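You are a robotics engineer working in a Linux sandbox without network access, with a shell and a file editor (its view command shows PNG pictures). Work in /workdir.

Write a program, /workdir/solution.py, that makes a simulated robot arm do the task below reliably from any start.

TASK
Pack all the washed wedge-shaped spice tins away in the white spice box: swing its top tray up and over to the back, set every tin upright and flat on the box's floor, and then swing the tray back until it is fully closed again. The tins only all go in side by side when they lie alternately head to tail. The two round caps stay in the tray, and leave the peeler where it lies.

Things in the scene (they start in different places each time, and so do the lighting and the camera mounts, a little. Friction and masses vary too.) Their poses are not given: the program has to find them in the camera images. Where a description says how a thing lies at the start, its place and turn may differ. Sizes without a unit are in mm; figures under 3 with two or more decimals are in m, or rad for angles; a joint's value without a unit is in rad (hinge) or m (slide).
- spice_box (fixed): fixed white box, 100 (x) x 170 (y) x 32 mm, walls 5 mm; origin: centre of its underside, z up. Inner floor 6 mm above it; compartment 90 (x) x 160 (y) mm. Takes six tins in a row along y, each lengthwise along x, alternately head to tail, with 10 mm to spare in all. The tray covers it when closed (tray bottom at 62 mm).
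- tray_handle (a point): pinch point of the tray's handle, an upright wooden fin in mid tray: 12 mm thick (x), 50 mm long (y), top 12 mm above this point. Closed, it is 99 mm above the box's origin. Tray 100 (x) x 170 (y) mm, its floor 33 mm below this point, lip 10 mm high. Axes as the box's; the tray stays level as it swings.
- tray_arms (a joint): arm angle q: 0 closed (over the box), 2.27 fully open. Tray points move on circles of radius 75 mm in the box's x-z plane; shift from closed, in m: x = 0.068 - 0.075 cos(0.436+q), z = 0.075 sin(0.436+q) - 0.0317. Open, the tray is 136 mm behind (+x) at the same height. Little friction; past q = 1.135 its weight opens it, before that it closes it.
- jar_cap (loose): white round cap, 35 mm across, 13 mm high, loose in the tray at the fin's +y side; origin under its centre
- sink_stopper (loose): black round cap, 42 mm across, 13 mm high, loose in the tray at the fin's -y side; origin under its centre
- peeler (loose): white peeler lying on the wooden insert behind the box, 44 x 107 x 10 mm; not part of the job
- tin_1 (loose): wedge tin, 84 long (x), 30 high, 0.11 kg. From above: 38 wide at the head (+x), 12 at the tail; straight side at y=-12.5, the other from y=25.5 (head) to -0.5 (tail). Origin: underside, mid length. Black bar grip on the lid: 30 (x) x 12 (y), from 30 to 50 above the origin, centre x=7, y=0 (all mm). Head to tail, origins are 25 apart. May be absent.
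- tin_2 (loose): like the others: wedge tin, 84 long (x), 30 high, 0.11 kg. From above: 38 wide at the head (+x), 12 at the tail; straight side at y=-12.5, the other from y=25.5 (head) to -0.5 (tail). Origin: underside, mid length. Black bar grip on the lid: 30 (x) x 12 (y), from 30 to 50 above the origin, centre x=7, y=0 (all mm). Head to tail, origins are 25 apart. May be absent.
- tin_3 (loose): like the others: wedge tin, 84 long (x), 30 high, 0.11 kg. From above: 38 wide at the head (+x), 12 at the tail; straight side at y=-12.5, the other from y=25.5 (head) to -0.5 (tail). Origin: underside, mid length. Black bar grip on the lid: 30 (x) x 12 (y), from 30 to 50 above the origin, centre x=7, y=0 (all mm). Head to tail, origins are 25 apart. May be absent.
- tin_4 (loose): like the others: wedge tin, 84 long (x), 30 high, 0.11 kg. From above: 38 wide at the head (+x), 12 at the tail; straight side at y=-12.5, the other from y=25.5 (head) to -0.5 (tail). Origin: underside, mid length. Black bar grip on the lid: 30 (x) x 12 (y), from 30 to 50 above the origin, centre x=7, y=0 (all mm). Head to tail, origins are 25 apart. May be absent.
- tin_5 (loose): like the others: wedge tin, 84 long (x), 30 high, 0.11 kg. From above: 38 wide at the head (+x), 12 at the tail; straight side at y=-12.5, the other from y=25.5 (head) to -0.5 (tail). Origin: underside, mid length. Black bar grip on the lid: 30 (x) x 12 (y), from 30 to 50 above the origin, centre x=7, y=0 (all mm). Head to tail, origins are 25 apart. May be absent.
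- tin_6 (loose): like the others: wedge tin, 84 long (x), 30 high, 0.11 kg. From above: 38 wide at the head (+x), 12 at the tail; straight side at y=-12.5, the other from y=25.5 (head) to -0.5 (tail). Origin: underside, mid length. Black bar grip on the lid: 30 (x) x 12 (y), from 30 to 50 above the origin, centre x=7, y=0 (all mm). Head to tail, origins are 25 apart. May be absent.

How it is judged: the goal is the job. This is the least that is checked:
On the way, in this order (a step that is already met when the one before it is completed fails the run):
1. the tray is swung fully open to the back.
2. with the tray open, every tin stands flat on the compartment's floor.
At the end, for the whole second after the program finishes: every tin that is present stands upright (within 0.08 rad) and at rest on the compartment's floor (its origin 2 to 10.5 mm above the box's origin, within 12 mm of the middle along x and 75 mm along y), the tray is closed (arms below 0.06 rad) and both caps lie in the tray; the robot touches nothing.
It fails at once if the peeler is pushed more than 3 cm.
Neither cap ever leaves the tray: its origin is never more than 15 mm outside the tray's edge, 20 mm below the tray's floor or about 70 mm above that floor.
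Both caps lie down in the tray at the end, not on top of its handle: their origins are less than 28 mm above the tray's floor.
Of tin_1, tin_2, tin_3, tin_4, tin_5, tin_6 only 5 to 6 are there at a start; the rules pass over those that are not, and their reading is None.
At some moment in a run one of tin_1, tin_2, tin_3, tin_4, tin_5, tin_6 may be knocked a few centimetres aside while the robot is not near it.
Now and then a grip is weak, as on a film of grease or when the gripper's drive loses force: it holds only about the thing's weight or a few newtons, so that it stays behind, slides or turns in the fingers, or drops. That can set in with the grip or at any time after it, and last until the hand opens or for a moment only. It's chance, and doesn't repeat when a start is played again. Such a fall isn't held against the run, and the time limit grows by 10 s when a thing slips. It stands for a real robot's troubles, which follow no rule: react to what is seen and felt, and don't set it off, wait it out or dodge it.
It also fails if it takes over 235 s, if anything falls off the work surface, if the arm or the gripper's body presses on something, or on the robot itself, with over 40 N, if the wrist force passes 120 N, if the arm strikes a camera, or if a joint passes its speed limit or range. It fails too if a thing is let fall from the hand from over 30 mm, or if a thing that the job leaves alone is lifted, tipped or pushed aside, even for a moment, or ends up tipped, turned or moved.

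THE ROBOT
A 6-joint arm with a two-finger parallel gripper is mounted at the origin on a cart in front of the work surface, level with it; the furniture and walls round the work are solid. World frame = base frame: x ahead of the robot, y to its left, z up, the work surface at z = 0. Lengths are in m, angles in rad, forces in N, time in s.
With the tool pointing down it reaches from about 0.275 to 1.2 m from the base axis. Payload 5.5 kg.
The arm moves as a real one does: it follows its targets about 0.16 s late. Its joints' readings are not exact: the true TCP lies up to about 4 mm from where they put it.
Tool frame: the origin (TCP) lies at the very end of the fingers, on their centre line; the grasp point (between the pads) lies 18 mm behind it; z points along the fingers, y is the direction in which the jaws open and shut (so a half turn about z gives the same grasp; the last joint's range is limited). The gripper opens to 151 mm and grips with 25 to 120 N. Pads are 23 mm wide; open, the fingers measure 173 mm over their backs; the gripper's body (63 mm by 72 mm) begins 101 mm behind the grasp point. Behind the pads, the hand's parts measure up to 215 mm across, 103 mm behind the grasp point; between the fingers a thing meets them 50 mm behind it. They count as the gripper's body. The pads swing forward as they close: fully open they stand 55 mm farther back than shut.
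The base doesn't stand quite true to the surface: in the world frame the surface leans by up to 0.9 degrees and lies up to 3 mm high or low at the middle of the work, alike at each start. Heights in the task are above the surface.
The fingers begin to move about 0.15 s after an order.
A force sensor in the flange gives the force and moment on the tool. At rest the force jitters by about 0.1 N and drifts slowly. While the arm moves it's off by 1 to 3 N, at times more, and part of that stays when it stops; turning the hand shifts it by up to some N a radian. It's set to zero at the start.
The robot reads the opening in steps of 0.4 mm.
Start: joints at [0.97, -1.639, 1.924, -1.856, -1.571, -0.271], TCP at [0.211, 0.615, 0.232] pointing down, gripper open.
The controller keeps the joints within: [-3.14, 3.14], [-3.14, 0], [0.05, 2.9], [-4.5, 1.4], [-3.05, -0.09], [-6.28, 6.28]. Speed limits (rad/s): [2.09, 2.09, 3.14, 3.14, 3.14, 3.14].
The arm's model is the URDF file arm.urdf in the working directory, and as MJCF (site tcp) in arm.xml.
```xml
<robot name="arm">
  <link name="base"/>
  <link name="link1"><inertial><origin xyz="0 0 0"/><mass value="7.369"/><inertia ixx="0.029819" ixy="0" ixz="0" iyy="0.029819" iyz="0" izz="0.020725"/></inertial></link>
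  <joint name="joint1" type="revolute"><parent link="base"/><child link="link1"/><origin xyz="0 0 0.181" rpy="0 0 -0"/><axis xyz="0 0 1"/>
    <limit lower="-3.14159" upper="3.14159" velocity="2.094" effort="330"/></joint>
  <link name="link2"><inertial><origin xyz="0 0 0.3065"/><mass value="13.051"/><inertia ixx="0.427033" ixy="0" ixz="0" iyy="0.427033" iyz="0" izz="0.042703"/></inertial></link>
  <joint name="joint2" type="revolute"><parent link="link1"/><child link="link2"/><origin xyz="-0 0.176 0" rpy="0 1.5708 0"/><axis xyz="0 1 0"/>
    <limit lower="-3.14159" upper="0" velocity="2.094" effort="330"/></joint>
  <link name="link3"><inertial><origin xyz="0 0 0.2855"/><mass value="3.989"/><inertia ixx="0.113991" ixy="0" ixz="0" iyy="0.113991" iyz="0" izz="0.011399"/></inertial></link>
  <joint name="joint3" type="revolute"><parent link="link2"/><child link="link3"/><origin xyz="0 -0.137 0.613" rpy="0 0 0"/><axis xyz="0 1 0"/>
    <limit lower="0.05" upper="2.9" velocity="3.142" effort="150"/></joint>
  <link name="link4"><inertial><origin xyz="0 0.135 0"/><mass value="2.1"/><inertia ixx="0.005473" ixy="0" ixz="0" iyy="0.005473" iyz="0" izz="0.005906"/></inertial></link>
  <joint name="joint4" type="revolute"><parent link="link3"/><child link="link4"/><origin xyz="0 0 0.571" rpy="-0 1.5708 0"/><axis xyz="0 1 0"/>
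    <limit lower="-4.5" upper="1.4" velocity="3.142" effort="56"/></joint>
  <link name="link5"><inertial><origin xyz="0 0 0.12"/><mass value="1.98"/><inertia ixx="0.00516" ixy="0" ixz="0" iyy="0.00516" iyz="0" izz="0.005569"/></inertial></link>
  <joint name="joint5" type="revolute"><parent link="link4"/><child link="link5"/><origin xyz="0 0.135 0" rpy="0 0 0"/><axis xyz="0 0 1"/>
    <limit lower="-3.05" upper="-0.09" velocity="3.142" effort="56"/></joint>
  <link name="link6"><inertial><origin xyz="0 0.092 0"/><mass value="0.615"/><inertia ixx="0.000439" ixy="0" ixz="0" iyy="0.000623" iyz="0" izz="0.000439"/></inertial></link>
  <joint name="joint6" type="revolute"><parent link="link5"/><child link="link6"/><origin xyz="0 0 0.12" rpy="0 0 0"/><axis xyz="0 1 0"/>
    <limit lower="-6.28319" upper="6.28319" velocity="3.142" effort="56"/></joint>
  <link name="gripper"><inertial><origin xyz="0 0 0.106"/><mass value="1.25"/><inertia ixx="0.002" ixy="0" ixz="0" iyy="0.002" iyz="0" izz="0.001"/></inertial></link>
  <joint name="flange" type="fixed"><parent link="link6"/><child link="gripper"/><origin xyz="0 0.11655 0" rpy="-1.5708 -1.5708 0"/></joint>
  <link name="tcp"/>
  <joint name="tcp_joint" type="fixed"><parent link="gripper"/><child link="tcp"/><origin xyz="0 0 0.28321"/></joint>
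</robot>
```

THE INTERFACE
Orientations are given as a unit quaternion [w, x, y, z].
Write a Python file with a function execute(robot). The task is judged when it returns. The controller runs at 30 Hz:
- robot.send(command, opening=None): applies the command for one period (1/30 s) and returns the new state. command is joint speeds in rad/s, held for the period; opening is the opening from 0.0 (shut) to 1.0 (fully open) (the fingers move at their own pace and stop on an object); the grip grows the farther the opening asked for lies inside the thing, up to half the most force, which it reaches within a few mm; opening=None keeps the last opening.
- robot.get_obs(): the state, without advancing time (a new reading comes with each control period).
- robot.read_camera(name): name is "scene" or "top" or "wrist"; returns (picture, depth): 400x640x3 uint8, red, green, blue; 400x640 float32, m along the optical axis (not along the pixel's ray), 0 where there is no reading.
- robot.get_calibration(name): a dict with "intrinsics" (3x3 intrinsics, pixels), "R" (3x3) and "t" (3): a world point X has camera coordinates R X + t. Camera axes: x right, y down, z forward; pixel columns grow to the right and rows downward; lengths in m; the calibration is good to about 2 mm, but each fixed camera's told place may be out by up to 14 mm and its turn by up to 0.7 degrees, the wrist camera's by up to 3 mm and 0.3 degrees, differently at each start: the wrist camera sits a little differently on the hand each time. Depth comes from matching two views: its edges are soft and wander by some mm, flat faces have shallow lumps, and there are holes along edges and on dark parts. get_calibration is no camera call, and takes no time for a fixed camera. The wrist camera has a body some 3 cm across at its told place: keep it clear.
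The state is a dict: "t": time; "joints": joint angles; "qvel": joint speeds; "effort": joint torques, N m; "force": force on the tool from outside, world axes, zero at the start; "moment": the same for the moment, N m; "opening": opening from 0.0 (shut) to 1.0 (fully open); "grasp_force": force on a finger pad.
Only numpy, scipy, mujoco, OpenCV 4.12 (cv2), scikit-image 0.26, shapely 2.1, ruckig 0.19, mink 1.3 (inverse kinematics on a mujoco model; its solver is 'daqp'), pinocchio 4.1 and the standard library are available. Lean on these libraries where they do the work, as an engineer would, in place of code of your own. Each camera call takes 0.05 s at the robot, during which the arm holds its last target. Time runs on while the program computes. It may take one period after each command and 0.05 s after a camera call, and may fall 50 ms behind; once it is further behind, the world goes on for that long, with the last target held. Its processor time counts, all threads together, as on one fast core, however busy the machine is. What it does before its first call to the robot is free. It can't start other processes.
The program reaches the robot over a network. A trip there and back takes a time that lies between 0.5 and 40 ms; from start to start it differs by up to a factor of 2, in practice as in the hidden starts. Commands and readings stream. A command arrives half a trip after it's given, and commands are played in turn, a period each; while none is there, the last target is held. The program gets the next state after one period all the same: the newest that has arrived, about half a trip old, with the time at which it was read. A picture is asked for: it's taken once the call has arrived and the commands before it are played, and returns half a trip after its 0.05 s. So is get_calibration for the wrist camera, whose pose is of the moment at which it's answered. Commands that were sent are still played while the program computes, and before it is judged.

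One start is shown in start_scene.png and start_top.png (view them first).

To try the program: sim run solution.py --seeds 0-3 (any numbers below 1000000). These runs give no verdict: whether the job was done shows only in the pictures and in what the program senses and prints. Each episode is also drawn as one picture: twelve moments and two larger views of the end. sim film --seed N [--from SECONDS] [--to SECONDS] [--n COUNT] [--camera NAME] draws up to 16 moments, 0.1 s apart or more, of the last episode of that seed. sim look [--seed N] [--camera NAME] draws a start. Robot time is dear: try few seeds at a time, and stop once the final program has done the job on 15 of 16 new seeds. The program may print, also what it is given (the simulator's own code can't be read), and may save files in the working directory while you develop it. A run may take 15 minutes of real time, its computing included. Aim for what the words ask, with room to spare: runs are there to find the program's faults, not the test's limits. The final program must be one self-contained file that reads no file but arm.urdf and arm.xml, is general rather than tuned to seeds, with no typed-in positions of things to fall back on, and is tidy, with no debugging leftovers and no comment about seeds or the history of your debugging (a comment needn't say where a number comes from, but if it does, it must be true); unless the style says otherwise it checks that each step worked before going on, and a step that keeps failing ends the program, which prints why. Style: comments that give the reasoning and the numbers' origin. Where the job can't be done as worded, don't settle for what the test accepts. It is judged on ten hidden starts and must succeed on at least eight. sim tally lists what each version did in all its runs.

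```bash
cd /workdir; ls -la; cat arm.xml; sim --help; nproc
```

View /workdir/start_scene.png

View /workdir/start_top.png

```text
total 824
drwxr-xr-x  3 agent agent   4096 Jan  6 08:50 .
drwxr-xr-x 23 root  root    4096 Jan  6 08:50 ..
-rw-r--r--  1 agent agent   2863 Jan  1  1970 arm.urdf
-rw-r--r--  1 agent agent   1917 Jan  1  1970 arm.xml
drwxr-xr-x  2 agent agent   4096 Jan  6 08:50 pics
-rw-r--r--  1 agent agent 391478 Jan  1  1970 start_scene.png
-rw-r--r--  1 agent agent 428340 Jan  1  1970 start_top.png
<mujoco model="arm">
  <compiler angle="radian" eulerseq="XYZ"/>
  <worldbody>
    <body name="link1" pos="0 0 0.181" euler="0 0 -0">
      <joint name="joint1" axis="0 0 1" range="-3.14159 3.14159" armature="7.42"/>
      <inertial pos="0 0 0" mass="7.369" fullinertia="0.029819 0.029819 0.020725 0 0 0"/>
      <body name="link2" pos="-0 0.176 0" euler="0 1.5708 0">
        <joint name="joint2" axis="0 1 0" range="-3.14159 0" armature="7.43"/>
        <inertial pos="0 0 0.3065" mass="13.051" fullinertia="0.427033 0.427033 0.042703 0 0 0"/>
        <body name="link3" pos="0 -0.137 0.613" euler="0 0 0">
          <joint name="joint3" axis="0 1 0" range="0.05 2.9" armature="2.79"/>
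          <inertial pos="0 0 0.2855" mass="3.989" fullinertia="0.113991 0.113991 0.011399 0 0 0"/>
          <body name="link4" pos="0 0 0.571" euler="-0 1.5708 0">
            <joint name="joint4" axis="0 1 0" range="-4.5 1.4" armature="0.85"/>
            <inertial pos="0 0.135 0" mass="2.1" fullinertia="0.005473 0.005473 0.005906 0 0 0"/>
            <body name="link5" pos="0 0.135 0" euler="0 0 0">
              <joint name="joint5" axis="0 0 1" range="-3.05 -0.09" armature="0.842"/>
              <inertial pos="0 0 0.12" mass="1.98" fullinertia="0.00516 0.00516 0.005569 0 0 0"/>
              <body name="link6" pos="0 0 0.12" euler="0 0 0">
                <joint name="joint6" axis="0 1 0" range="-6.28319 6.28319" armature="0.833"/>
                <inertial pos="0 0.092 0" mass="0.615" fullinertia="0.000439 0.000623 0.000439 0 0 0"/>
                <body name="gripper" pos="0 0.11655 0" euler="-1.5708 -1.5708 0">
                  <inertial pos="0 0 0.106" mass="1.25" diaginertia="0.002 0.002 0.001"/>
                  <site name="tcp" pos="0 0 0.28321"/>
                </body>
              </body>
            </body>
          </body>
        </body>
      </body>
    </body>
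  </worldbody>
</mujoco>usage: sim [-h] {run,look,film,tally} ...

positional arguments:
  {run,look,film,tally}

options:
  -h, --help            show this help message and exit
4
```

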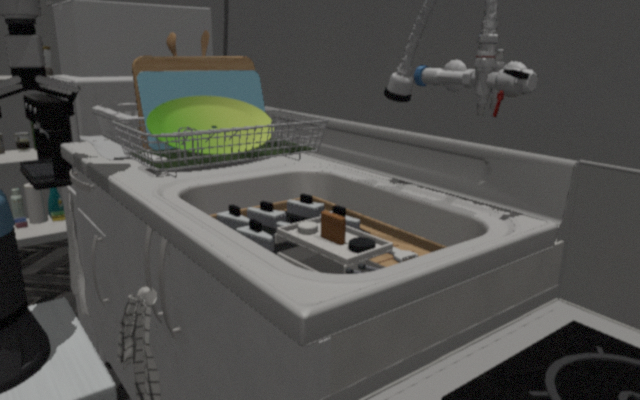

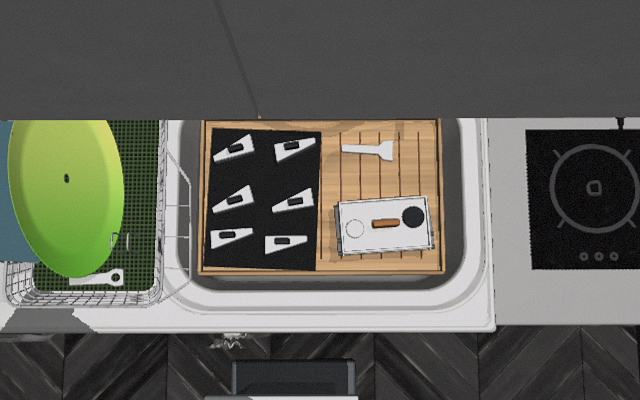

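```bash
cd /workdir; sim run --help; sim look --help; sim film --help; sim tally; ls pics; for s in 1 2 3; do sim look --seed $s --camera top; done; sim look --seed 1 --camera wrist; python3 -c "import matplotlib; print(matplotlib.__version__)"
```

```text
usage: sim run [-h] [--seeds SEEDS] [--film] program

positional arguments:
  program

options:
  -h, --help     show this help message and exit
  --seeds SEEDS
  --film
usage: sim look [-h] [--seed SEED] [--camera CAMERA]

options:
  -h, --help       show this help message and exit
  --seed SEED
  --camera CAMERA
usage: sim film [-h] [--seed SEED] [--from START] [--to STOP] [--n N]
                [--camera CAMERA]

options:
  -h, --help       show this help message and exit
  --seed SEED
  --from START
  --to STOP
  --n N
  --camera CAMERA
no runs yet
picture: /workdir/pics/look_1.png
picture: /workdir/pics/look_2.png
picture: /workdir/pics/look_3.png
picture: /workdir/pics/look_4.png
Traceback (most recent call last):
  File "<string>", line 1, in <module>
    import matplotlib; print(matplotlib.__version__)
    ^^^^^^^^^^^^^^^^^
ModuleNotFoundError: No module named 'matplotlib'
```

View /workdir/pics/look_1.png

View /workdir/pics/look_2.png

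View /workdir/pics/look_3.png

View /workdir/pics/look_4.png

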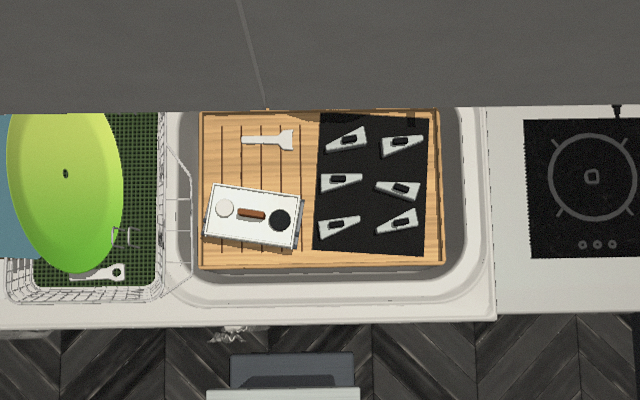

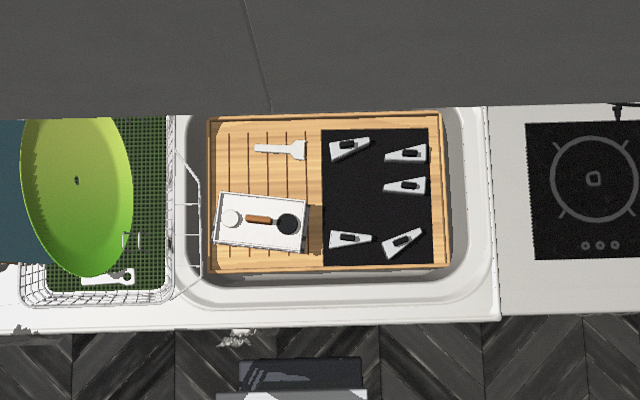

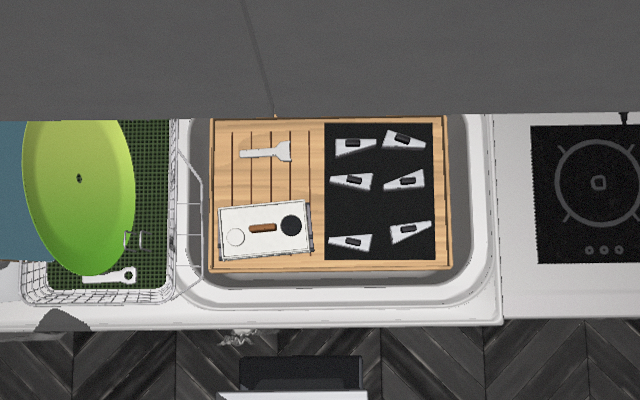

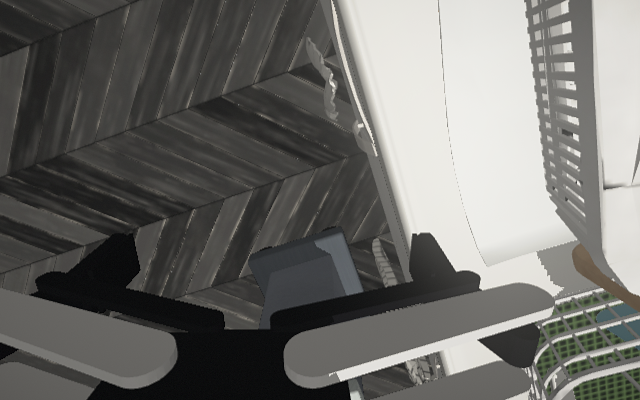

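```bash
cd /workdir; mkdir -p d; cat > p0.py <<'E'
import numpy as np, pickle,time
def execute(robot):
    o=robot.get_obs(); print(o)
    D={'obs':o}
    for n in ['scene','top','wrist']:
        c=robot.get_calibration(n); im,d=robot.read_camera(n)
        D[n]=(im,d,c); print(n,c, -np.array(c['R']).T@np.array(c['t']))
    pickle.dump(D,open('d/s_%d.pkl'%int(time.time()*10),'wb'))
E
time sim run p0.py --seeds 0-1; ls d pics
```

```text
seed 0: ran (1.45 s)
  peaks (forces smoothed over 0.04 s; joint_speed as a share of its limit): {'wrist_N': 0.05, 'joint_speed': 0.0}
  printed:
    {'t': 0.0, 'joints': array([ 0.96997323, -1.63871478,  1.92425134, -1.85628974, -1.5708015 ,
           -0.27106978]), 'qvel': array([ 8.43282886e-04, -5.11980568e-04, -1.75444758e-03, -8.31350668e-04,
           -1.38380165e-03, -4.67252798e-05]), 'effort': array([-4.59542231e-01, -3.96906603e+01, -4.72367262e+01, -4.58231365e+00,
           -5.70897295e-02,  1.70369212e-02]), 'force': array([0., 0., 0.]), 'moment': array([-4.89134793e-05, -6.88228280e-04,  4.16316444e-04]), 'grasp_force': 0.0, 'opening': 1.0001458885941645}
    scene {'intrinsics': array([[505.80433087,   0.        , 317.367766  ],
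           [  0.        , 505.80433087, 196.90685041],
           [  0.        ,   0.        ,   1.        ]]), 'R': array([[ 0.79570992, -0.60385232, -0.04699034],
           [-0.1910595 , -0.17662615, -0.96555656],
           [ 0.57475385,  0.77728088, -0.25591491]]), 't': array([-0.47908007,  0.2594323 ,  0.75977105])} [-0.00590556 -0.83402659  0.42242117]
    top {'intrinsics': array([[688.73723065,   0.        , 319.6837682 ],
           [  0.        , 688.73723065, 192.79339378],
           [  0.        ,   0.        ,   1.        ]]), 'R': array([[-0.00307456, -0.99999309, -0.00208862],
           [-0.98905079,  0.00334907, -0.14753748],
           [ 0.14754346,  0.00161214, -0.98905426]]), 't': array([-0.05745722,  0.58722399,  1.40395946])} [ 0.37347266 -0.06168686  1.47510962]
    wrist {'intrinsics': array([[347.02472133,   0.        , 321.63440287],
           [  0.        , 347.02472133, 192.81048801],
           [  0.        ,   0.        ,   1.        ]]), 'R': array([[ 9.45892026e-01, -3.24481443e-01, -2.59994506e-04],
           [-3.03253260e-01, -8.84294490e-01,  3.55050299e-01],
           [-1.15437145e-01, -3.35760403e-01, -9.34847163e-01]]), 't': array([-0.02466769,  0.53650514,  0.69076946])} [0.26577036 0.69835736 0.45527115]
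seed 1: ran (1.45 s)
  peaks (forces smoothed over 0.04 s; joint_speed as a share of its limit): {'wrist_N': 0.05, 'joint_speed': 0.0}
  printed:
    {'t': 0.0, 'joints': array([ 0.97000576, -1.63868496,  1.92420597, -1.85632213, -1.57079231,
           -0.27098372]), 'qvel': array([-0.0003954 ,  0.0003612 , -0.00149026, -0.0001604 ,  0.00206306,
            0.00151621]), 'effort': array([-4.50268158e-01, -3.97467406e+01, -4.72155595e+01, -4.57596250e+00,
           -9.83111733e-03,  3.97558638e-02]), 'force': array([0., 0., 0.]), 'moment': array([0.00797696, 0.00531766, 0.00300581]), 'grasp_force': 0.0, 'opening': 1.0001458885941645}
    scene {'intrinsics': array([[505.80433087,   0.        , 317.367766  ],
           [  0.        , 505.80433087, 196.90685041],
           [  0.        ,   0.        ,   1.        ]]), 'R': array([[ 0.79678808, -0.60409294, -0.01415883],
           [-0.16783344, -0.19873807, -0.96557502],
           [ 0.58048315,  0.77173499, -0.25973912]]), 't': array([-0.49628933,  0.24360885,  0.72809454])} [ 0.01367652 -0.81328656  0.41731038]
    top {'intrinsics': array([[688.73723065,   0.        , 319.6837682 ],
           [  0.        , 688.73723065, 192.79339378],
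           [  0.        ,   0.        ,   1.        ]]), 'R': array([[-0.01888893, -0.99981085, -0.00463332],
           [-0.99211362,  0.01931743, -0.12384425],
           [ 0.12391033,  0.00225749, -0.99229085]]), 't': array([-0.05565895,  0.54307316,  1.40820402])} [ 0.36324792 -0.06931821  1.46434657]
    wrist {'intrinsics': array([[347.02472133,   0.        , 321.63440287],
           [  0.        , 347.02472133, 192.81048801],
           [  0.        ,   0.        ,   1.        ]]), 'R': array([[ 9.45892026e-01, -3.24481443e-01, -2.59994506e-04],
           [-3.03253260e-01, -8.84294490e-01,  3.55050299e-01],
           [-1.15437145e-01, -3.35760403e-01, -9.34847163e-01]]), 't': array([-0.02466773,  0.53650557,  0.69076778])} [0.26577033 0.69835716 0.45526942]
2 run
d:
s_17992256473.pkl
s_17992256498.pkl

pics:
look_1.png
look_2.png
look_3.png
look_4.png

real	0m10.504s
user	0m0.053s
sys	0m0.008s
```

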